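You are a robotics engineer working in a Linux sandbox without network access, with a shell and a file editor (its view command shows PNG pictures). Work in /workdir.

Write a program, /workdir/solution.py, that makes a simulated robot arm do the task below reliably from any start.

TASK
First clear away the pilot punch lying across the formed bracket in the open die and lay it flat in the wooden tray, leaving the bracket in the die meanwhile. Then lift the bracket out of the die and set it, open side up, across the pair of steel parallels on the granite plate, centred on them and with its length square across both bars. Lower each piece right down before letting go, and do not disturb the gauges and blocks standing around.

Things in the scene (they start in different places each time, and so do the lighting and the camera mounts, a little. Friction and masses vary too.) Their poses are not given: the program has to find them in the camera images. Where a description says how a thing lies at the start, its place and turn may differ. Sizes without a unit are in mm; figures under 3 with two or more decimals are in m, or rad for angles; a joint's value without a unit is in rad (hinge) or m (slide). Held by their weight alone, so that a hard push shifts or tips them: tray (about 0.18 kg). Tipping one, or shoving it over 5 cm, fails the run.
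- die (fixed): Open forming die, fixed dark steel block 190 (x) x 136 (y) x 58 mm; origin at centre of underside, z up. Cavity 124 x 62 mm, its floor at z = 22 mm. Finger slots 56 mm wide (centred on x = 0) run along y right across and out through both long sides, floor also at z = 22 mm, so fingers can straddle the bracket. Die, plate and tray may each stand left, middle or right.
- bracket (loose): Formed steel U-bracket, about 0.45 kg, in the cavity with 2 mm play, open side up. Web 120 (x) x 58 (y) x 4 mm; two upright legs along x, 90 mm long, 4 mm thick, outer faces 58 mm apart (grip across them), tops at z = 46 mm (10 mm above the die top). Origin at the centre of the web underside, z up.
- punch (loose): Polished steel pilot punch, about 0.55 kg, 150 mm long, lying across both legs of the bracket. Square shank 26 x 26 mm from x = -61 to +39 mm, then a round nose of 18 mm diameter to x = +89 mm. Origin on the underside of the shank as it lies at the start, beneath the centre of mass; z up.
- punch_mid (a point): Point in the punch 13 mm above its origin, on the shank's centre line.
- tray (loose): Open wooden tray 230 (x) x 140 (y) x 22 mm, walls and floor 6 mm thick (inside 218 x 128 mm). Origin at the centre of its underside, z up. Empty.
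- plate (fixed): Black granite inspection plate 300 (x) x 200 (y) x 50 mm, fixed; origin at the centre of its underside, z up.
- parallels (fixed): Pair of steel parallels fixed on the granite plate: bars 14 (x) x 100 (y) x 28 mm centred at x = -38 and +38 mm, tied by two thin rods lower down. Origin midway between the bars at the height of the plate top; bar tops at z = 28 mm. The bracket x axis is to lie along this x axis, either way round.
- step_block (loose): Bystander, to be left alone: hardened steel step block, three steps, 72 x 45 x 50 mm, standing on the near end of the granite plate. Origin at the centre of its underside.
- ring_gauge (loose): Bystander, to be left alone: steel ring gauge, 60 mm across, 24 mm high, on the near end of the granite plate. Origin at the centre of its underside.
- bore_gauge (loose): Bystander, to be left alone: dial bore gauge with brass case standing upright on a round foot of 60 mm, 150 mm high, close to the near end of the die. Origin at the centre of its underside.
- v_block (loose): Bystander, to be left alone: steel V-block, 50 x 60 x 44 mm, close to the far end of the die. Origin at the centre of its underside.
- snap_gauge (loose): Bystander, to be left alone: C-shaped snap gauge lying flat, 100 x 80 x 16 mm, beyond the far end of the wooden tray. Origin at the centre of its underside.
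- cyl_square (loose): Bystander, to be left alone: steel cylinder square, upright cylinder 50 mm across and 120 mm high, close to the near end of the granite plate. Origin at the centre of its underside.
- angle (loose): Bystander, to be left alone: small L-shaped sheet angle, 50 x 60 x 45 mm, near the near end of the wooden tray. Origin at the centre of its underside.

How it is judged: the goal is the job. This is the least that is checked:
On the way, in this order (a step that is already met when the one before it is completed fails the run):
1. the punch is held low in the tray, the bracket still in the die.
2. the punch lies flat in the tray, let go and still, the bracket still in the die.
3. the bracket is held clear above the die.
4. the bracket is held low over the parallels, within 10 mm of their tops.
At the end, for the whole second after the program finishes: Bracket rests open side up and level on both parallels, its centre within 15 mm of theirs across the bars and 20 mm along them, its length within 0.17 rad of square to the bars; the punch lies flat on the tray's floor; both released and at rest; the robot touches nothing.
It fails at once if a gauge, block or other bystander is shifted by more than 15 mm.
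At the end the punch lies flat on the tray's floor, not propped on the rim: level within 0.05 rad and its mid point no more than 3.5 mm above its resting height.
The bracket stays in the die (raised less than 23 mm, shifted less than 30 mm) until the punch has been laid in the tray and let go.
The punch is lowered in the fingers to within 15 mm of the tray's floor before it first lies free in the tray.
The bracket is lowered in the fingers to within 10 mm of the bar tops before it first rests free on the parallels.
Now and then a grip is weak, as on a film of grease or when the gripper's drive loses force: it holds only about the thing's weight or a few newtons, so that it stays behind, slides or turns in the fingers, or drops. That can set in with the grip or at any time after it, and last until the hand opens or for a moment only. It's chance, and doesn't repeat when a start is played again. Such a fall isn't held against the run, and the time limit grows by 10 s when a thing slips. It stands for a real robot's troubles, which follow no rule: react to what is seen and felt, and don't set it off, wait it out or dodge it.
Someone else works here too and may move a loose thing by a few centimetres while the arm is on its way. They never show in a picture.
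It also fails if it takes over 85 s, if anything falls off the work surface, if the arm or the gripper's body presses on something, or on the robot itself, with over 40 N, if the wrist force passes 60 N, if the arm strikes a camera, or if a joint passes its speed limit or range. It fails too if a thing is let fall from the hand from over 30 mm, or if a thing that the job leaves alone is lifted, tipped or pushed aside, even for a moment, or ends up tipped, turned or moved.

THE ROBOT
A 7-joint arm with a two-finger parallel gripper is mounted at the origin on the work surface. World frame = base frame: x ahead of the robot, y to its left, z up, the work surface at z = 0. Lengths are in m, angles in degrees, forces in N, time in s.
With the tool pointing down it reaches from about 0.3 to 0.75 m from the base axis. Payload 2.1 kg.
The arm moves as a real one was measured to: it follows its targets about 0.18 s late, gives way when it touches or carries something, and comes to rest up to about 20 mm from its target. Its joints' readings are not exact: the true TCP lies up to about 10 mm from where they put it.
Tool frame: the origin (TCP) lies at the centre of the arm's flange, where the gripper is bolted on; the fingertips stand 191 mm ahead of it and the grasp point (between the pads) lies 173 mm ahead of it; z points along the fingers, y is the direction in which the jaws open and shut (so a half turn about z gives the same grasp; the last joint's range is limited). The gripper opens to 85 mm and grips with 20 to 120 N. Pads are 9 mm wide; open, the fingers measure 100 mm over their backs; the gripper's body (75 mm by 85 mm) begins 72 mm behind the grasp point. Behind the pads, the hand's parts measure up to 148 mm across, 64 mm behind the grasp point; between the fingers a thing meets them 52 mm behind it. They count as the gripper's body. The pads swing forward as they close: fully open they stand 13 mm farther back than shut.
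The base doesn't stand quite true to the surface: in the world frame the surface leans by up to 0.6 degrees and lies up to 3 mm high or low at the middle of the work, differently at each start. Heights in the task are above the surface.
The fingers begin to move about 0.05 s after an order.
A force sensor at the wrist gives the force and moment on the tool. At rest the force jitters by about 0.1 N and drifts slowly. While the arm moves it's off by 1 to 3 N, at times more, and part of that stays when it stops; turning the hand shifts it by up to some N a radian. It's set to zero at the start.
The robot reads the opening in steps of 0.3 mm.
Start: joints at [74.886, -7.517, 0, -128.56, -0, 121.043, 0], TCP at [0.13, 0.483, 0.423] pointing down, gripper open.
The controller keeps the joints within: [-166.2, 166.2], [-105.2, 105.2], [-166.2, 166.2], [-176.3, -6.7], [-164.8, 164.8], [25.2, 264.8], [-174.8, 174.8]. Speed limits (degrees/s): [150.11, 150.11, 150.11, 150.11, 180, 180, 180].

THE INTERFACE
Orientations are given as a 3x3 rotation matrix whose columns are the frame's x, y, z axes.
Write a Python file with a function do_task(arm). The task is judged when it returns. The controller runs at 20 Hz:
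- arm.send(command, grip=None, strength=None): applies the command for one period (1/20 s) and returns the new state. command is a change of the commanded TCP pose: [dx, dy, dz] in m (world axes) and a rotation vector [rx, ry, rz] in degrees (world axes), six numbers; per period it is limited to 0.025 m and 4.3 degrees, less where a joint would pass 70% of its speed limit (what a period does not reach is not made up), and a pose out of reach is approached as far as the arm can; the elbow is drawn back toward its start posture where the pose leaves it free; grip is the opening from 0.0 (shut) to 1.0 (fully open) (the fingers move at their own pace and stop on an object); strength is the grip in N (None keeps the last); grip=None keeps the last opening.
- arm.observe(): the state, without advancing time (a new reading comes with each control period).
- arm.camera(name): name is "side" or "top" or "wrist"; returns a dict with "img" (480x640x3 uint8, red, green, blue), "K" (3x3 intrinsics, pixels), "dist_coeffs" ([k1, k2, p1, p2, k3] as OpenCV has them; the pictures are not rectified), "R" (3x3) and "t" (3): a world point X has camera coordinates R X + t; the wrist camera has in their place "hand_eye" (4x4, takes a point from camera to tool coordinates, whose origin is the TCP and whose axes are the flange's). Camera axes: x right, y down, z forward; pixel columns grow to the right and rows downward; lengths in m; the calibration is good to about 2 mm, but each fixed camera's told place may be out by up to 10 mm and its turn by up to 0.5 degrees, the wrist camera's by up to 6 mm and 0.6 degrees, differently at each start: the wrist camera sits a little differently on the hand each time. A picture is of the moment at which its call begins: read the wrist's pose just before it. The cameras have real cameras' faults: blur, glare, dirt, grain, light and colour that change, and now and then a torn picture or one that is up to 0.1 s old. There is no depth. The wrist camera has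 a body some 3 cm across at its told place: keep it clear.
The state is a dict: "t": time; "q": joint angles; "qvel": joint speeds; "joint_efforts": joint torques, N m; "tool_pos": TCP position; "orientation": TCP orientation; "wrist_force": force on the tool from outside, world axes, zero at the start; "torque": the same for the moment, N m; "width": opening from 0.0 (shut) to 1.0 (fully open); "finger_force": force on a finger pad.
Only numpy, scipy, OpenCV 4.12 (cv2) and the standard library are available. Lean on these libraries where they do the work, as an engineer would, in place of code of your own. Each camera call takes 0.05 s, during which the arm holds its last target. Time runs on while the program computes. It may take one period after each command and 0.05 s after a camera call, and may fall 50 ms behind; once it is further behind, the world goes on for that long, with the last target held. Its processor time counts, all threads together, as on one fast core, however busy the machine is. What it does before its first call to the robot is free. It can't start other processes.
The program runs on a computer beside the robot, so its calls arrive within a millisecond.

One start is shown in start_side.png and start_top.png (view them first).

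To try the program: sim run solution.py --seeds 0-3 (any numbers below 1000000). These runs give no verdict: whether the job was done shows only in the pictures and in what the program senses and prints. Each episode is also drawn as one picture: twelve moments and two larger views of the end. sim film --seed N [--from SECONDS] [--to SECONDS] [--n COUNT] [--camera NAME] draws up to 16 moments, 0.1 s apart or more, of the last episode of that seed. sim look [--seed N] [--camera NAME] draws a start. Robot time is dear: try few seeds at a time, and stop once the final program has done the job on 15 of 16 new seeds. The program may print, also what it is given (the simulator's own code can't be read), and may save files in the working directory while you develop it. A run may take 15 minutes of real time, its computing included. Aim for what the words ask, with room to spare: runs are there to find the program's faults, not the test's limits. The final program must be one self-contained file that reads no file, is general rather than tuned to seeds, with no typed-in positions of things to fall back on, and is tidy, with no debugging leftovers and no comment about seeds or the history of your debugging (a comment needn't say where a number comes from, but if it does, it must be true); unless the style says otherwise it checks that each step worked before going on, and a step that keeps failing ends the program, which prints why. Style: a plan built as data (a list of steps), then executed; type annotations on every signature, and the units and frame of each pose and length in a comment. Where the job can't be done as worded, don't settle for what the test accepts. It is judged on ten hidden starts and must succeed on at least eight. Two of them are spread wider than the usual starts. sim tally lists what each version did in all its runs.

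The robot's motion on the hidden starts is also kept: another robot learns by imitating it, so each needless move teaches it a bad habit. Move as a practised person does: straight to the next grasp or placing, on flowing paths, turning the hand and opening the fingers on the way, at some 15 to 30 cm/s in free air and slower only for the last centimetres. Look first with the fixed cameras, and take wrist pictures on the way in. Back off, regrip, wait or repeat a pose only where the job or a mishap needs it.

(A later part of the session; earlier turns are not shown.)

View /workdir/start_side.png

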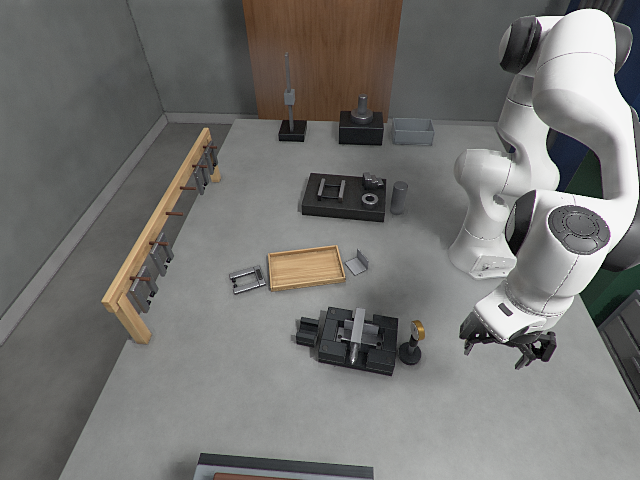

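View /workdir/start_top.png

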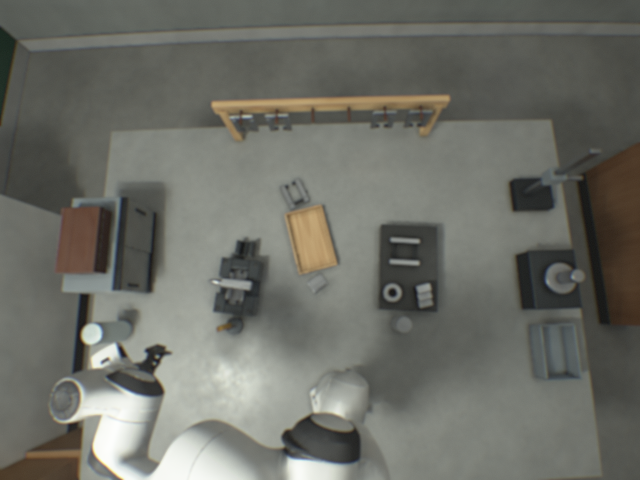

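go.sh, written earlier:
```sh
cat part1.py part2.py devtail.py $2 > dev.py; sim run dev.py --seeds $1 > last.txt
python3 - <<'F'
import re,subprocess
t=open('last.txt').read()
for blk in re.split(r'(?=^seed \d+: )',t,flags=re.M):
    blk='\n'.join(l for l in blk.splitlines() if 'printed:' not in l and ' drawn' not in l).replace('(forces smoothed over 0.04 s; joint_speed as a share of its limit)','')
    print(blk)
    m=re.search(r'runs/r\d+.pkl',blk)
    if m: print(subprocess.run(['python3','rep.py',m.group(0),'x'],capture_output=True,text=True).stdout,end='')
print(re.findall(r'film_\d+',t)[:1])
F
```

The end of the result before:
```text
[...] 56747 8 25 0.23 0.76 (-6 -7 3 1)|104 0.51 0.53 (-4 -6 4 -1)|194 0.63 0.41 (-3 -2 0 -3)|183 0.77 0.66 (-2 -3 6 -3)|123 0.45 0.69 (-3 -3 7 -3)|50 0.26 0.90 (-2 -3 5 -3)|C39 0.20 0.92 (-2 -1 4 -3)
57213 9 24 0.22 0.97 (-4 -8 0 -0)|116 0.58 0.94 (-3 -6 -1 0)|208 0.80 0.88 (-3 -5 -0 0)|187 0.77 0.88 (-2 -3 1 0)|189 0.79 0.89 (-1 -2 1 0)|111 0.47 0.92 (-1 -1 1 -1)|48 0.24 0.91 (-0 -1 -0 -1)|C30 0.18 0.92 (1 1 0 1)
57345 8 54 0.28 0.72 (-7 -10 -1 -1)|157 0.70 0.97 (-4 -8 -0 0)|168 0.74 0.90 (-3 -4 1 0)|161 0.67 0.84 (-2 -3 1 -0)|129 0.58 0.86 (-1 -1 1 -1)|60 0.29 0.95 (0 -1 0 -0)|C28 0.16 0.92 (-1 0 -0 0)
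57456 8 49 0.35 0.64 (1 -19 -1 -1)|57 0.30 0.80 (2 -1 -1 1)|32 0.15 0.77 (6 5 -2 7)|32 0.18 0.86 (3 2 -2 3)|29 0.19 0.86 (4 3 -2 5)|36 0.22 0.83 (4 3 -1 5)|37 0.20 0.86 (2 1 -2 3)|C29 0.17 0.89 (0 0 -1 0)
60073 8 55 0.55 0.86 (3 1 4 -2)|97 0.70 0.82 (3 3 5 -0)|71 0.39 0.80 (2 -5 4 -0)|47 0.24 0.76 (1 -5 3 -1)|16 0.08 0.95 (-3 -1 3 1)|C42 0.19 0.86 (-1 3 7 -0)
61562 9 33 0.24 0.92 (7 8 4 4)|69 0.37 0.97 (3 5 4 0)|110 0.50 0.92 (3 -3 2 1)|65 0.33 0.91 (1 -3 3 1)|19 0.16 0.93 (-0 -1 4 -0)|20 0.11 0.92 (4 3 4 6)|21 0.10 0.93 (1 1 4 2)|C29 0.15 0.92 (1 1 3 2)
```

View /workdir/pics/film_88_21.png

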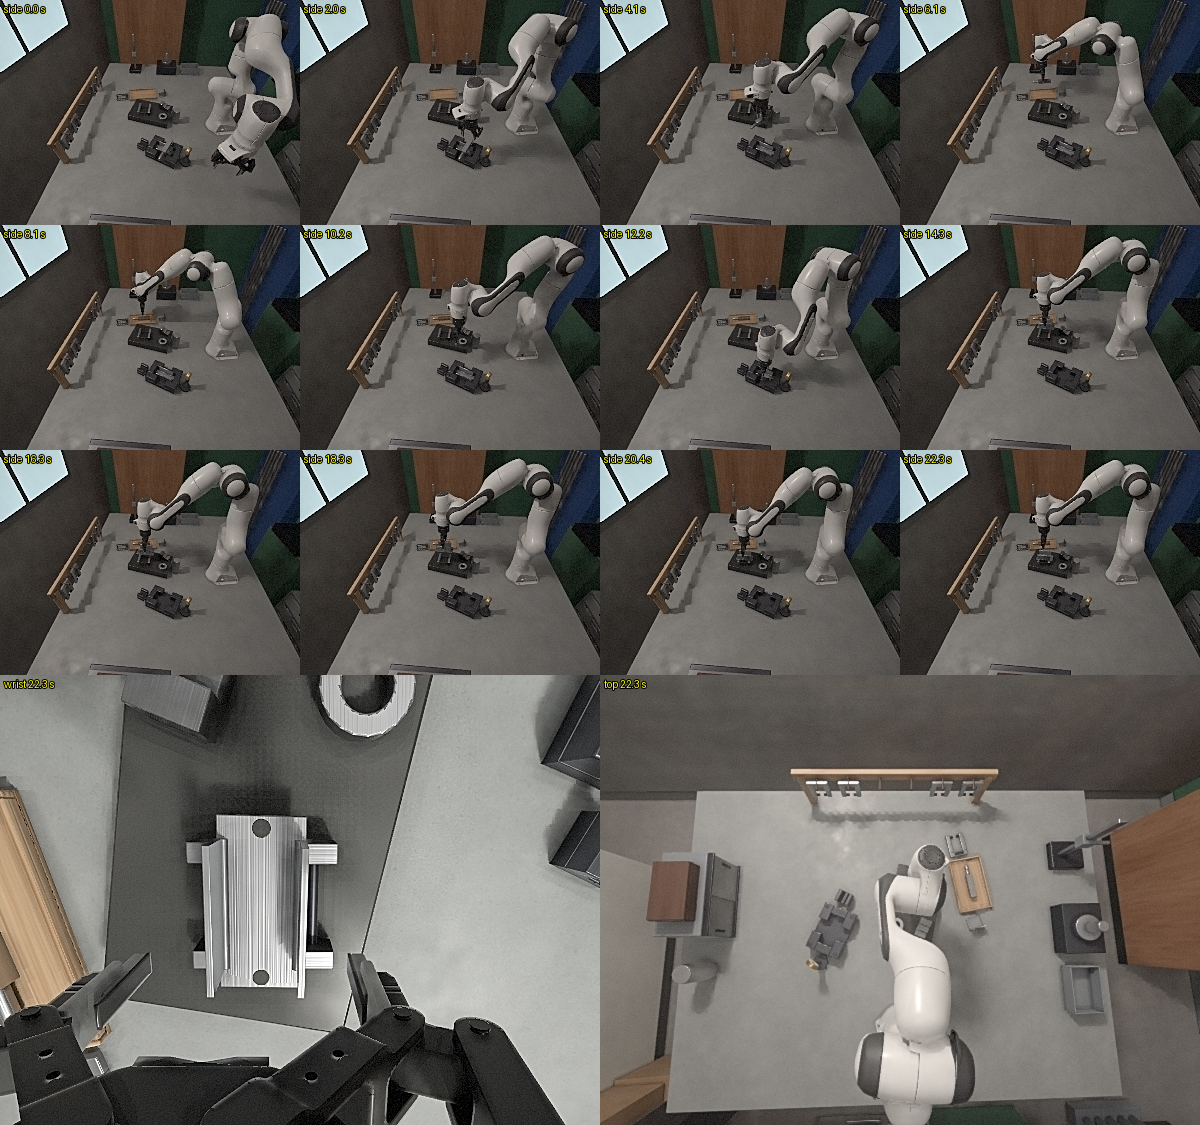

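```bash
cd /workdir && cat -n part1.py
```

```bash
cd /workdir && cat -n part2.py | sed -n 1,420p
```

```bash
cd /workdir && cat -n part2.py | sed -n '421,900p'; cat go.sh; cat devtail.py; cat fault.py
```

```text
     1	"""Clear the punch from the die into the tray, then set the bracket on the parallels.
     2	
     3	Every part is found by fitting the edges of its known shape to pictures: first those of the
     4	fixed cameras, then wrist pictures taken on the way in. PLAN, at the end, lists the steps.
     5	
     6	Units are m, rad, s and N, unless a name ends in _mm. A "pose" is a 4x4 matrix that takes points
     7	from a thing's own frame to the world frame (the robot's base), unless a comment says otherwise.
     8	"""
     9	from __future__ import annotations
    10	
    11	from collections import deque
    12	from copy import copy
    13	from dataclasses import dataclass
    14	from itertools import product
    15	from typing import Any, Callable, Sequence
    16	
    17	import cv2
    18	import numpy as np
    19	from numpy.lib.stride_tricks import sliding_window_view
    20	from scipy import ndimage
    21	from scipy.interpolate import BSpline
    22	from scipy.optimize import linprog
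    23	from scipy.spatial.transform import Rotation
    24	
    25	cv2.setNumThreads(1)
    26	
    27	Array = np.ndarray
    28	
    29	
    30	class Mishap(Exception):
    31	    """A step did not work; the text says why."""
    32	
    33	
    34	class Unseen(Mishap):
    35	    """The wrist camera has not made out the goal of a move."""
    36	
    37	
    38	# ---------------------------------------------------------------------------------- geometry
    39	
    40	def make_pose(xyz: Sequence[float], yaw: float = 0.0, pitch: float = 0.0, roll: float = 0.0) -> Array:
    41	    """Pose from a position (m) and z-y-x angles (rad), both in the parent frame."""
    42	    pose = np.eye(4)
    43	    pose[:3, :3] = Rotation.from_euler("ZYX", [yaw, pitch, roll]).as_matrix()
    44	    pose[:3, 3] = xyz
    45	    return pose
    46	
    47	
    48	def coordinates(pose: Array) -> Array:
    49	    """The inverse of make_pose: x, y, z (m), yaw, pitch, roll (rad)."""
    50	    return np.r_[pose[:3, 3], Rotation.from_matrix(pose[:3, :3]).as_euler("ZYX")]
    51	
    52	
    53	def transform(pose: Array, points: Array) -> Array:
    54	    """Points (m) of the pose's own frame in its parent frame."""
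    55	    return points @ pose[:3, :3].T + pose[:3, 3]
    56	
    57	
    58	def turned(pose: Array, angle: float) -> Array:
    59	    """The pose turned on the spot by angle (rad) about its parent's z axis."""
    60	    result = pose.copy()
    61	    result[:3, :3] = cv2.Rodrigues(np.array([0.0, 0.0, angle]))[0] @ pose[:3, :3]
    62	    return result
    63	
    64	
    65	def tilt(pose: Array) -> float:
    66	    """Angle (rad) between the pose's z axis and its parent's."""
    67	    return float(np.arccos(np.clip(pose[2, 2], -1.0, 1.0)))
    68	
    69	
    70	def wrap(angle: Any, period: float = 2 * np.pi) -> Any:
    71	    """The angle (rad) brought within half a period of zero."""
    72	    return (angle + period / 2) % period - period / 2
    73	
    74	
    75	def unit(vectors: Array) -> Array:
    76	    return vectors / (np.linalg.norm(vectors, axis=-1, keepdims=True) + 1e-12)
    77	
    78	
    79	# ------------------------------------------------------------------------------------ shapes
    80	
    81	@dataclass(frozen=True)
    82	class Shape:
    83	    """A part's boxes and sample points on its edges; m, in the part's own frame."""
    84	    boxes: Array     # (n, 2, 3): lower and upper corners
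    85	    points: Array    # (m, 3)
    86	    tangents: Array  # (m, 3): direction of the edge at each point
    87	    radii: Array     # (m,): for a round's outline, its signed distance from the point, else 0
    88	    level: float     # height of the most telling edges
    89	
    90	
    91	Solid = tuple[Array, Array]  # pose and boxes (m, own frame) of something that can hide an edge
    92	
    93	
    94	def boxes_mm(*spans_mm: Sequence[float]) -> Array:
    95	    """Boxes (m) from spans x0, x1, y0, y1, z0, z1."""
    96	    return np.sort(np.reshape(spans_mm, (-1, 3, 2)), axis=2).transpose(0, 2, 1) / 1000.0
    97	
    98	
    99	def make_shape(boxes: Array, spacing_mm: float, level_mm: float,
   100	               lines_mm: Sequence[Sequence[float]] = ()) -> Shape:
   101	    """Sample the boxes' edges, and further lines (x0, y0, z0, x1, y1, z1, radius0, radius1)."""
   102	    lines = [np.array(line) / 1000.0 for line in lines_mm]
   103	    for box, axis, i, j in product(boxes, range(3), range(2), range(2)):
   104	        ends = box.copy()
   105	        ends[:, axis - 1], ends[:, axis - 2] = box[i, axis - 1], box[j, axis - 2]
   106	        lines.append(np.r_[ends.ravel(), 0.0, 0.0])
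   107	    rows = []
   108	    for line in lines:
   109	        span = line[3:6] - line[:3]
   110	        count = max(1, round(np.linalg.norm(span) * 1000.0 / spacing_mm))
   111	        rows += [np.r_[line[:3] + u * span, unit(span), line[6] + u * (line[7] - line[6])]
   112	                 for u in (np.arange(count) + 0.5) / count]
   113	    table = np.unique(np.round(rows, 5), axis=0)
   114	    # Where boxes meet flush there is no edge: a true one has 1 or 3 of its 4 quadrants filled.
   115	    across = np.roll(table[:, 3:6], 1, axis=1), np.roll(table[:, 3:6], 2, axis=1)
   116	    filled = np.zeros(len(table), int)
   117	    for a, b in product((-3e-4, 3e-4), repeat=2):
   118	        probe = (table[:, :3] + a * across[0] + b * across[1])[:, None]
   119	        filled += ((probe > boxes[:, 0]) & (probe < boxes[:, 1])).all(2).any(1)
   120	    marked = np.array([any(np.linalg.norm(np.cross(p - l[:3], unit(l[3:6] - l[:3]))) < 1e-4
   121	                           for l in lines[:len(lines_mm)]) for p in table[:, :3]])
   122	    table = table[(filled % 2 == 1) | marked]
   123	    return Shape(boxes, table[:, :3], table[:, 3:6], table[:, 6], level_mm / 1000.0)
   124	
   125	
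   126	def circle_mm(x: float, y: float, z: float, radius: float) -> list[list[float]]:
   127	    """A level circle as lines for make_shape; all in mm, in the part's frame."""
   128	    rim = [[x + radius * np.cos(a), y + radius * np.sin(a), z] for a in np.linspace(0, 2 * np.pi, 9)]
   129	    return [[*a, *b, 0, 0] for a, b in zip(rim, rim[1:])]
   130	
   131	
   132	SIDES = (-1, 1)
   133	SHAPES = {
   134	    "die": make_shape(boxes_mm(
   135	        (-95, 95, -68, 68, 0, 22),
   136	        *[(62 * s, 95 * s, -31, 31, 22, 58) for s in SIDES],
   137	        *[(28 * s, 95 * s, 31 * t, 68 * t, 22, 58) for s in SIDES for t in SIDES]), 9, 58,
   138	        [(62 * s, 31 * t, 58, 95 * s, 31 * t, 58, 0, 0) for s in SIDES for t in SIDES]),
   139	    "bracket": make_shape(boxes_mm(
   140	        (-60, 60, -29, 29, 0, 4), *[(-45, 45, 25 * s, 29 * s, 4, 46) for s in SIDES]), 7, 30,
   141	        circle_mm(-52, 0, 4, 6) + circle_mm(52, 0, 4, 6)),
   142	    "punch": make_shape(boxes_mm((-61, 39, -13, 13, 0, 26)), 4, 24, [
   143	        *[(40, 0, 13, 68, 0, 13, 9 * s, 9 * s) for s in SIDES],                # the round nose,
   144	        *[(71, 0, 13, 86, 0, 13, 8 * s, 3 * s) for s in SIDES],                # its taper,
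   145	        *[(42, 0, 13, 82, 0, 13, r, r) for r in (-5.5, -2.5, 2.5, 5.5)],       # the sheen along it,
   146	        *[(x, -11 + s, 26, x, 11 + s, 26, 0, 0) for x in (-61, 39) for s in SIDES]]),  # more weight on the ends
   147	    "tray": make_shape(boxes_mm(
   148	        (-115, 115, -70, 70, 0, 6), *[(-115, 115, 64 * s, 70 * s, 6, 22) for s in SIDES],
   149	        *[(109 * s, 115 * s, -64, 64, 6, 22) for s in SIDES]), 12, 22),
   150	    "plate": make_shape(boxes_mm((-150, 150, -100, 100, 0, 50)), 12, 50),
   151	    "parallels": make_shape(boxes_mm(*[(31 * s, 45 * s, -50, 50, 0, 28) for s in SIDES]), 5, 28),
   152	}
   153	TRAY_OUTLINE = make_shape(boxes_mm((-115, 115, -70, 70, 0, 22)), 8, 22)
   154	BAR_TOPS = make_shape(boxes_mm(), 2.5, 28, [
   155	    *[(x * s, -50, 28, x * s, 50, 28, 0, 0) for x in (31, 45) for s in SIDES],
   156	    *[(31 * s, y, 28, 45 * s, y, 28, 0, 0) for y in (-50, -49.9, 49.9, 50) for s in SIDES]])
   157	# The outline of the open fingers' pads as the wrist camera sees it; tool frame.
   158	OPEN_PADS = make_shape(boxes_mm(), 1, 175, [line for s in SIDES for line in (
   159	    (-3.5, 43 * s, 178, 3.5, 43 * s, 178, 0, 0), (4.5, 43 * s, 155, 4.5, 43 * s, 176, 0, 0),
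   160	    (-4.5, 44 * s, 177.5, -4.5, 49 * s, 177.5, 0, 0))])
   161	
   162	PLATE_TOP = 0.050     # m above the work surface
   163	TIP = 0.191           # m along the tool's z axis to the shut fingertips
   164	FULL_OPENING = 0.085  # m
   165	
   166	
   167	def tip_setback(opening: float) -> float:
   168	    """How far (m) the fingertips stand back from TIP at this opening (m): they swing on an arc."""
   169	    return 0.013 * (max(opening - 0.010, 0.0) / (FULL_OPENING - 0.010)) ** 2
   170	
   171	
   172	def hand_boxes(opening: float) -> Array:
   173	    """What of the hand blocks the wrist camera's view at this opening (m); m, tool frame."""
   174	    half_mm, tip_mm = 500.0 * opening, 1000.0 * (TIP - tip_setback(opening))
   175	    return boxes_mm(
   176	        (-12, 40, -90, 90, 70, 100),
   177	        *[(-7, 7, (half_mm - 1) * s, (half_mm + 13) * s, 100, tip_mm + 1) for s in SIDES],
   178	        *[(-10, 20, (half_mm - 10) * s, (half_mm + 40) * s, 90, tip_mm - 52) for s in SIDES])
   179	
   180	
   181	# ------------------------------------------------------------------------------------ vision
   182	
   183	EDGE_CONTRAST = 0.03  # step of log brightness per pixel that counts as half an edge
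   184	DIRECTIONS = 12       # edge directions told apart in a search
   185	
   186	
   187	class View:
   188	    """One picture, prepared for edge fitting, and the pose of the camera that took it."""
   189	
   190	    def __init__(self, picture: dict, pose: Array) -> None:
   191	        self.pose, self.inverse = pose, np.linalg.inv(pose)
   192	        self.matrix, self.distortion = np.asarray(picture["K"]), np.asarray(picture["dist_coeffs"])
   193	        logs = cv2.LUT(picture["img"], np.log(np.arange(256, dtype=np.float32) + 16))
   194	        # Two channels: log brightness, and warmth (red against blue).
   195	        mix = np.array([[0.33, 0.34, 0.33], [0.35, 0.0, -0.35]])
   196	        self.image = cv2.GaussianBlur(cv2.transform(logs, mix), (5, 5), 0.8)
   197	        self.clear = np.zeros(self.image.shape[:2], np.uint8)  # 1 where the picture shows the scene
   198	        self.clear[5:-5, 5:-5] = 1
   199	
   200	    def pixels(self, points: Array) -> Array:
   201	        """Where points (m, world frame) fall in the picture."""
   202	        local = transform(self.inverse, points)
   203	        local[:, 2] = np.maximum(local[:, 2], 0.4 * np.linalg.norm(local, axis=1))  # far off the picture anyway
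   204	        return cv2.projectPoints(local, np.zeros(3), np.zeros(3), self.matrix, self.distortion)[0].astype(np.float32)
   205	
   206	    def cover(self, pose: Array, boxes: Array) -> None:
   207	        """Mark as unusable what is behind these boxes (m, in the frame of pose)."""
   208	        for box in boxes:
   209	            outline = cv2.convexHull(self.pixels(transform(pose, np.array(list(product(*box.T))))))
   210	            cv2.fillConvexPoly(self.clear, np.rint(outline).astype(np.int32), 0)
   211	
   212	    def wood_only(self) -> View:
   213	        """The same view, showing only where there is wood: no grain, rims or shadows."""
   214	        view, warmth = copy(self), self.image[..., 1]
   215	        plain, wood = np.percentile(warmth[::8, ::8], [10, 96])
   216	        share = np.clip((warmth - plain) / max(wood - plain, 0.06), 0.3, 0.75).astype(np.float32)
   217	        view.image = cv2.merge([share, np.zeros_like(share)])
   218	        return view
   219	
   220	    def bars_only(self) -> View:
   221	        """The same view, showing only narrow bright things: no shadows."""
   222	        view = copy(self)
   223	        bright = cv2.morphologyEx(self.image[..., 0].copy(), cv2.MORPH_TOPHAT, np.ones((45, 45), np.uint8))
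   224	        view.image = cv2.merge([np.maximum(bright, 0.15), np.zeros_like(bright)])
   225	        return view
   226	
   227	    def sample(self, points: Array) -> Array:
   228	        """Rows of log brightness and of warmth in the picture at points (m, world frame)."""
   229	        return cv2.remap(self.image, self.pixels(points), None, cv2.INTER_LINEAR)[:, 0].T
   230	
   231	    def edges(self, shape: Shape, pose: Array) -> tuple[Array, Array]:
   232	        """The shape's edge points (m) and their tangents in the world frame, as seen from here."""
   233	        points, tangents = transform(pose, shape.points), shape.tangents @ pose[:3, :3].T
   234	        if shape.radii.any():
   235	            points = points + shape.radii[:, None] * unit(np.cross(tangents, points - self.pose[:3, 3]))
   236	        return points, tangents
   237	
   238	    def facing(self, shape: Shape, pose: Array, solids: Sequence[Solid]) -> Array:
   239	        """Which of the shape's edge points are hidden neither by the shape nor by other solids."""
   240	        points = self.edges(shape, pose)[0]
   241	        free = np.ones(len(points), bool)
   242	        for frame, boxes in ((pose, shape.boxes), *solids):
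   243	            starts = ((points - frame[:3, 3]) @ frame[:3, :3]).T[:, None]
   244	            rays = ((self.pose[:3, 3] - points) @ frame[:3, :3]).T[:, None] + 1e-9
   245	            low = (boxes[:, 0].T[..., None] + 3e-4 - starts) / rays
   246	            high = (boxes[:, 1].T[..., None] - 3e-4 - starts) / rays
   247	            enter, leave = np.minimum(low, high).max(0), np.maximum(low, high).min(0)
   248	            free &= ~((enter < leave) & (leave > 0)).any(0)
   249	        return free
   250	
   251	    def shown(self, shape: Shape, pose: Array, solids: Sequence[Solid]) -> Array:
   252	        """Which of the shape's edge points face the camera in a usable part of the picture."""
   253	        usable = cv2.remap(self.clear, self.pixels(self.edges(shape, pose)[0]), None, cv2.INTER_NEAREST)
   254	        return self.facing(shape, pose, solids) & (usable[:, 0] > 0)
   255	
   256	    def plan(self, corner: Sequence[float], size: tuple[int, int], cell: float) -> tuple[Array, Array]:
   257	        """The picture and its usable part, laid on a level grid of size cells of side cell (m)
   258	        from corner (m, world); columns run along x, rows along y."""
   259	        grid = np.array([[cell, 0, corner[0]], [0, cell, corner[1]], [0, 0, corner[2]], [0, 0, 1]])
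   260	        maps = cv2.initUndistortRectifyMap(self.matrix, self.distortion, np.linalg.inv(self.inverse[:3] @ grid),
   261	                                           np.eye(3), size, cv2.CV_32FC1)
   262	        return (cv2.remap(self.image, *maps, cv2.INTER_LINEAR, borderMode=cv2.BORDER_REPLICATE),
   263	                cv2.remap(self.clear, *maps, cv2.INTER_NEAREST))
   264	
   265	
   266	def edge_maps(plan: Array) -> Array:
   267	    """For each direction, how well (0 to 1) each cell of a plan shows an edge running that way."""
   268	    gx, gy = cv2.Sobel(plan, -1, 1, 0, scale=0.125), cv2.Sobel(plan, -1, 0, 1, scale=0.125)
   269	    power, cos2, sin2 = (a[..., 0] + a[..., 1] for a in (gx * gx + gy * gy, gy * gy - gx * gx, -2 * gx * gy))
   270	    strength = power / (power + EDGE_CONTRAST ** 2)
   271	    cos2, sin2 = cos2 / (power + 1e-9), sin2 / (power + 1e-9)
   272	    maps = []
   273	    for angle in np.arange(DIRECTIONS) * 2 * np.pi / DIRECTIONS:
   274	        agreement = np.maximum(cos2 * float(np.cos(angle)) + sin2 * float(np.sin(angle)), 0)
   275	        maps.append(strength * (agreement * agreement - 0.25))
   276	    return np.array(maps) / 0.75
   277	
   278	
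   279	def search(views: Sequence[View], shape: Shape, guess: Array, radius: float, turns: Sequence[float],
   280	           cell: float, solids: Sequence[Solid] = (), count: int = 1) -> list[tuple[float, Array]]:
   281	    """Try all level shifts of guess within radius (m), in steps of cell (m), at each of the
   282	    turns (rad). Returns the count best distinct matches as (score, pose)."""
   283	    steps = int(np.ceil(radius / cell))
   284	    height = guess[2, 3] + shape.level
   285	    poses = [turned(guess, turn) for turn in turns]
   286	    total = np.zeros((len(poses), 2 * steps + 1, 2 * steps + 1), np.float32)
   287	    for view in views:
   288	        eye, templates = view.pose[:3, 3], []
   289	        for pose in poses:
   290	            seen = view.facing(shape, pose, solids)
   291	            points, tangents = (a[seen] for a in view.edges(shape, pose))
   292	            # Slide each edge point along its line of sight on to the level of the plan.
   293	            rays = (points - eye) / (points[:, 2:] - eye[2])
   294	            cells = np.rint(((eye + rays * (height - eye[2]))[:, :2] - guess[:2, 3]) / cell).astype(int)
   295	            along = (tangents - rays * tangents[:, 2:])[:, :2]
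   296	            bins = np.rint(np.arctan2(along[:, 1], along[:, 0]) / np.pi * DIRECTIONS).astype(int) % DIRECTIONS
   297	            templates.append(np.c_[bins, cells][np.linalg.norm(along, axis=1) > 0.3])
   298	        cells = np.vstack(templates)[:, 1:]
   299	        if len(cells) == 0:
   300	            continue
   301	        low = cells.min(0)
   302	        size = cells.max(0) - low + 2 * steps + 1
   303	        plan, clear = view.plan([*(guess[:2, 3] + (low - steps) * cell), height], (int(size[0]), int(size[1])), cell)
   304	        windows = sliding_window_view(edge_maps(plan) * clear, total.shape[1:], axis=(1, 2))
   305	        usable = sliding_window_view(clear, total.shape[1:])
   306	        for scores, (bins, x, y) in zip(total, (template.T for template in templates)):
   307	            counted = usable[y - low[1], x - low[0]].sum(0, dtype=np.uint16)
   308	            counted = np.maximum(counted, 0.85 * counted.max()) + 10  # a half-hidden match must not win
   309	            scores += windows[bins, y - low[1], x - low[0]].sum(0) / counted / len(views)
   310	    remoteness = np.linspace(-1, 1, 2 * steps + 1) ** 2
   311	    total -= 0.03 * (remoteness + remoteness[:, None])  # where the picture can't tell, stay near the guess
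   312	    matches = []
   313	    for _ in range(count):
   314	        k, row, column = np.unravel_index(total.argmax(), total.shape)
   315	        pose = poses[k].copy()
   316	        pose[:2, 3] += (np.array([column, row]) - steps) * cell
   317	        matches.append((float(total[k, row, column]), pose))
   318	        alike = np.abs(wrap(np.asarray(turns) - turns[k])) < 0.25
   319	        total[alike, max(row - 4, 0):row + 5, max(column - 4, 0):column + 5] = -1.0
   320	    return matches
   321	
   322	
   323	@dataclass(frozen=True)
   324	class Fit:
   325	    pose: Array
   326	    quality: float  # share of the visible edge points that lie on an edge in the picture
   327	    points: int     # how many edge points were visible
   328	
   329	
   330	def refine(views: Sequence[View], shape: Shape, start: Array, prior: Array, spread: Sequence[float],
   331	           solids: Sequence[Solid] = (), reaches: Sequence[float] = (4.0, 3.0, 2.0, 1.5, 1.2)) -> Fit:
   332	    """Pull the shape from the pose start on to the nearest edges, one Gauss-Newton step per reach
   333	    (pixels). It is held to the pose prior with standard deviations spread: shifts along (m),
   334	    then turns about (rad), the prior's own axes."""
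   335	    pose, axes = start.copy(), prior[:3, :3]
   336	    stiffness = np.diag(1.0 / np.square(spread))
   337	    masks = [view.shown(shape, pose, solids) for view in views]
   338	    visible = int(sum(mask.sum() for mask in masks))
   339	    if visible < 12:
   340	        return Fit(pose, 0.0, visible)
   341	    for reach in reaches:
   342	        rows, misses, strengths = [], [], []
   343	        for view, mask in zip(views, masks):
   344	            if not mask.any():
   345	                continue
   346	            points, tangents = (a[mask] for a in view.edges(shape, pose))
   347	            pixels, slopes = cv2.projectPoints(transform(view.inverse, points), np.zeros(3), np.zeros(3),
   348	                                               view.matrix, view.distortion)
   349	            slopes = slopes[:, 3:6].reshape(-1, 2, 3) @ view.inverse[:3, :3]
   350	            along = unit(np.einsum("nij,nj->ni", slopes, tangents))
   351	            normals = along[:, ::-1] * [-1, 1]
   352	            miss, strength = nearest_edges(view.image, pixels[:, 0], along, normals, reach)
   353	            pull = np.einsum("ni,nij->nj", normals, slopes)
   354	            rows.append(np.c_[pull @ axes, np.cross(points - pose[:3, 3], pull) @ axes])
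   355	            misses.append(miss)
   356	            strengths.append(strength)
   357	        jacobian, miss, strength = np.vstack(rows), np.concatenate(misses), np.concatenate(strengths)
   358	        weighted = jacobian.T * (0.2 * strength / (1 + (miss / reach) ** 2) ** 2)
   359	        offset = np.r_[(pose[:3, 3] - prior[:3, 3]) @ axes, cv2.Rodrigues(axes.T @ pose[:3, :3])[0].ravel()]
   360	        step = np.linalg.solve(weighted @ jacobian + stiffness, weighted @ miss - stiffness @ offset)
   361	        pose[:3, 3] += axes @ step[:3]
   362	        pose[:3, :3] = cv2.Rodrigues(axes @ step[3:])[0] @ pose[:3, :3]
   363	    return Fit(pose, float(np.mean(strength * np.exp(-0.5 * ((miss - jacobian @ step) / 1.5) ** 2))), visible)
   364	
   365	
   366	def nearest_edges(image: Array, pixels: Array, along: Array, normals: Array, reach: float) -> tuple[Array, Array]:
   367	    """Distance (pixels) along each normal to the likeliest edge, and that edge's strength (0 to 1)."""
   368	    half = int(2 * reach) + 3
   369	    offsets = np.arange(-half, half + 1)
   370	    line = pixels[:, None] + offsets[:, None] * normals[:, None]
   371	    profile = sum(cv2.remap(image, (line + shift * along[:, None]).astype(np.float32), None, cv2.INTER_LINEAR,
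   372	                            borderMode=cv2.BORDER_REPLICATE) for shift in (-2.5, 0.0, 2.5)) / 3
   373	    change = (profile[:, 2:] - profile[:, :-2]) / 2
   374	    slope = np.hypot(change[..., 0], change[..., 1])
   375	    before, middle, after = slope[:, :-2], slope[:, 1:-1], slope[:, 2:]
   376	    peaks = np.where((middle >= before) & (middle > after), middle, 0.0)
   377	    best = np.arange(len(pixels)), (np.sqrt(peaks) * np.exp(-0.5 * (offsets[2:-2] / reach) ** 2)).argmax(1)
   378	    fraction = 0.5 * (after - before)[best] / np.maximum((2 * middle - before - after)[best], 1e-6)
   379	    strength = peaks[best] ** 2 / (peaks[best] ** 2 + (0.6 * EDGE_CONTRAST) ** 2)
   380	    return offsets[2:-2][best[1]] + np.clip(fraction, -0.5, 0.5), strength
   381	
   382	
   383	def turn_range(limit_degrees: float, step_degrees: float) -> Array:
   384	    """Turns (rad) from -limit to +limit."""
   385	    return np.radians(np.arange(-limit_degrees, limit_degrees + 0.1, step_degrees))
   386	
   387	
   388	def fixed_view(picture: dict) -> View:
   389	    world_to_camera = np.eye(4)
   390	    world_to_camera[:3, :3], world_to_camera[:3, 3] = picture["R"], picture["t"]
   391	    return View(picture, np.linalg.inv(world_to_camera))
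   392	
   393	
   394	def calibrate_wrist(picture: dict) -> Array | None:
   395	    """The wrist camera's pose in the tool frame, corrected on the open fingers' pads."""
   396	    told = np.asarray(picture["hand_eye"])
   397	    views = [View(picture, told)]
   398	
   399	    def merit(fit: Fit) -> float:
   400	        """The fit's quality, counting only if the gap is brighter than the pads along its border."""
   401	        border = OPEN_PADS.points[OPEN_PADS.points[:, 0] > -0.004]
   402	        gap, pad = (views[0].sample(transform(fit.pose, border * [1, scale, 1]))[0] for scale in (0.985, 1.015))
   403	        return fit.quality * float(np.mean(gap > pad + EDGE_CONTRAST))
   404	
   405	    starts = [start for z in (-0.005, -0.0025, 0.0, 0.0025, 0.005)
   406	              for _, start in search(views, OPEN_PADS, make_pose([0, 0, z]), 0.008, [0.0], 0.0005, count=2)]
   407	    fit = max((refine(views, OPEN_PADS, start, np.eye(4), [0.005] * 3 + [0.004] * 3, reaches=(2.0, 1.5, 1.2))
   408	               for start in starts), key=merit)
   409	    corrected = np.linalg.inv(fit.pose) @ told
   410	    return corrected if merit(fit) > 0.65 and np.linalg.norm((corrected - told)[:3, 3]) < 0.009 else None
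   411	
   412	
   413	WORK_CORNER, WORK_SIZE, WORK_CELL = (0.10, -0.72), (100, 180), 0.008  # m (world), cells, m: the area surveyed
   414	FIXED_SPREAD = (0.03, 0.03, 0.004, 0.003, 0.003, 0.3)                 # see refine
   415	IN_DIE = make_pose([0, 0, 0.022])       # the bracket's pose in the die's frame
   416	ON_BRACKET = 0.068                      # m: height of the punch's underside in the die's frame
   417	
   418	
   419	def patch_poses(evidence: Array, count: int) -> list[Array]:
   420	    """Poses on the work surface at the strongest patches of a work-area plan within the arm's reach."""
   421	    smooth = cv2.GaussianBlur(evidence, (0, 0), 0.05 / WORK_CELL)
   422	    rows, columns = np.nonzero((smooth == ndimage.maximum_filter(smooth, 15)) & (smooth > 0.15))
   423	    places = np.c_[columns, rows][np.argsort(-smooth[rows, columns])] * WORK_CELL + WORK_CORNER
   424	    return [make_pose([x, y, 0]) for x, y in places if 0.28 < np.hypot(x, y) < 0.85 and abs(y) < 0.6 and x > 0.18][:count]
   425	
   426	
   427	def locate(views: Sequence[View], name: str, guesses: Sequence[Array], radius: float, turns: Array,
   428	           cell: float = 0.004) -> Array:
   429	    """The pose of a part in the fixed views, within radius (m) and turns (rad) of one of the guesses."""
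   430	    score, start = max((search(views, SHAPES[name], guess, radius, turns, cell)[0] for guess in guesses),
   431	                       key=lambda match: match[0], default=(0.0, np.eye(4)))
   432	    TRACE("locate", name, score)
   433	    if score < 0.12:
   434	        raise Mishap(f"the fixed cameras do not show the {name}")
   435	    return refine(views, SHAPES[name], start, start, FIXED_SPREAD, reaches=(2.0, 1.5)).pose
   436	
   437	
   438	def reconcile(views: Sequence[View], parallels: Array) -> Array:
   439	    """Shift the cameras, whose told places are a little out, to agree on the parallels; returns their pose."""
   440	    shape, agreed, places = SHAPES["parallels"], parallels.copy(), []
   441	    for view in views:
   442	        _, start = search([view], shape, parallels, 0.021, turn_range(4, 4), 0.003)[0]
   443	        places.append(refine([view], shape, start, start, FIXED_SPREAD, reaches=(1.5, 1.2)).pose[:2, 3])
   444	    agreed[:2, 3] = np.mean(places, axis=0)
   445	    for view, place in zip(views, places):
   446	        view.pose[:2, 3] += agreed[:2, 3] - place
   447	        view.inverse = np.linalg.inv(view.pose)
   448	    return refine(views, shape, agreed, agreed, FIXED_SPREAD, reaches=(1.5, 1.2)).pose
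   449	
   450	
   451	def survey_fixed(views: Sequence[View]) -> dict[str, Array]:
   452	    """Poses of all the parts from the fixed cameras, good to a centimetre or two."""
   453	    warm, dark = [], []
   454	    for view in views:
   455	        warmth = view.plan([*WORK_CORNER, 0.02], WORK_SIZE, WORK_CELL)[0][..., 1]
   456	        warm.append(np.clip((warmth - np.median(warmth)) / 0.08, 0, 1))
   457	        grey = cv2.medianBlur(view.plan([*WORK_CORNER, PLATE_TOP], WORK_SIZE, WORK_CELL)[0][..., 0].copy(), 3)
   458	        ground = cv2.morphologyEx(cv2.medianBlur(grey, 5), cv2.MORPH_CLOSE, np.ones((35, 35)))
   459	        dark.append(np.clip((ground - grey) / 0.7, 0, 1))
   460	    darkness = cv2.morphologyEx(np.prod(dark, axis=0) ** (1 / len(dark)), cv2.MORPH_CLOSE, np.ones((5, 5)))
   461	
   462	    turns = turn_range(50, 5)
   463	    plate = locate(views, "plate", patch_poses(darkness, 3), 0.10, turns, 0.007)
   464	    parallels = reconcile(views, locate(views, "parallels", [plate @ make_pose([0.04, 0, PLATE_TOP])], 0.08, turns))
   465	    plate = locate(views, "plate", [plate], 0.04, turn_range(4, 2))
   466	    tray = locate(views, "tray", patch_poses(np.mean(warm, axis=0), 1), 0.03, turns)
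   467	    # The die is the dark thing that is left when the plate and the tray are blanked out.
   468	    for name, pose in (("plate", plate), ("tray", tray)):
   469	        outline = (transform(pose, 1.1 * SHAPES[name].points)[:, :2] - WORK_CORNER) / WORK_CELL
   470	        cv2.fillConvexPoly(darkness, cv2.convexHull(np.rint(outline).astype(np.int32)), 0)
   471	    die = locate(views, "die", patch_poses(darkness, 2), 0.10, turns)
   472	    punch = locate(views, "punch", [die @ make_pose([0, 0, ON_BRACKET])], 0.045, turn_range(176, 8))
   473	    return {"tray": tray, "die": die, "plate": plate, "parallels": parallels, "punch": punch, "bracket": die @ IN_DIE}
   474
```

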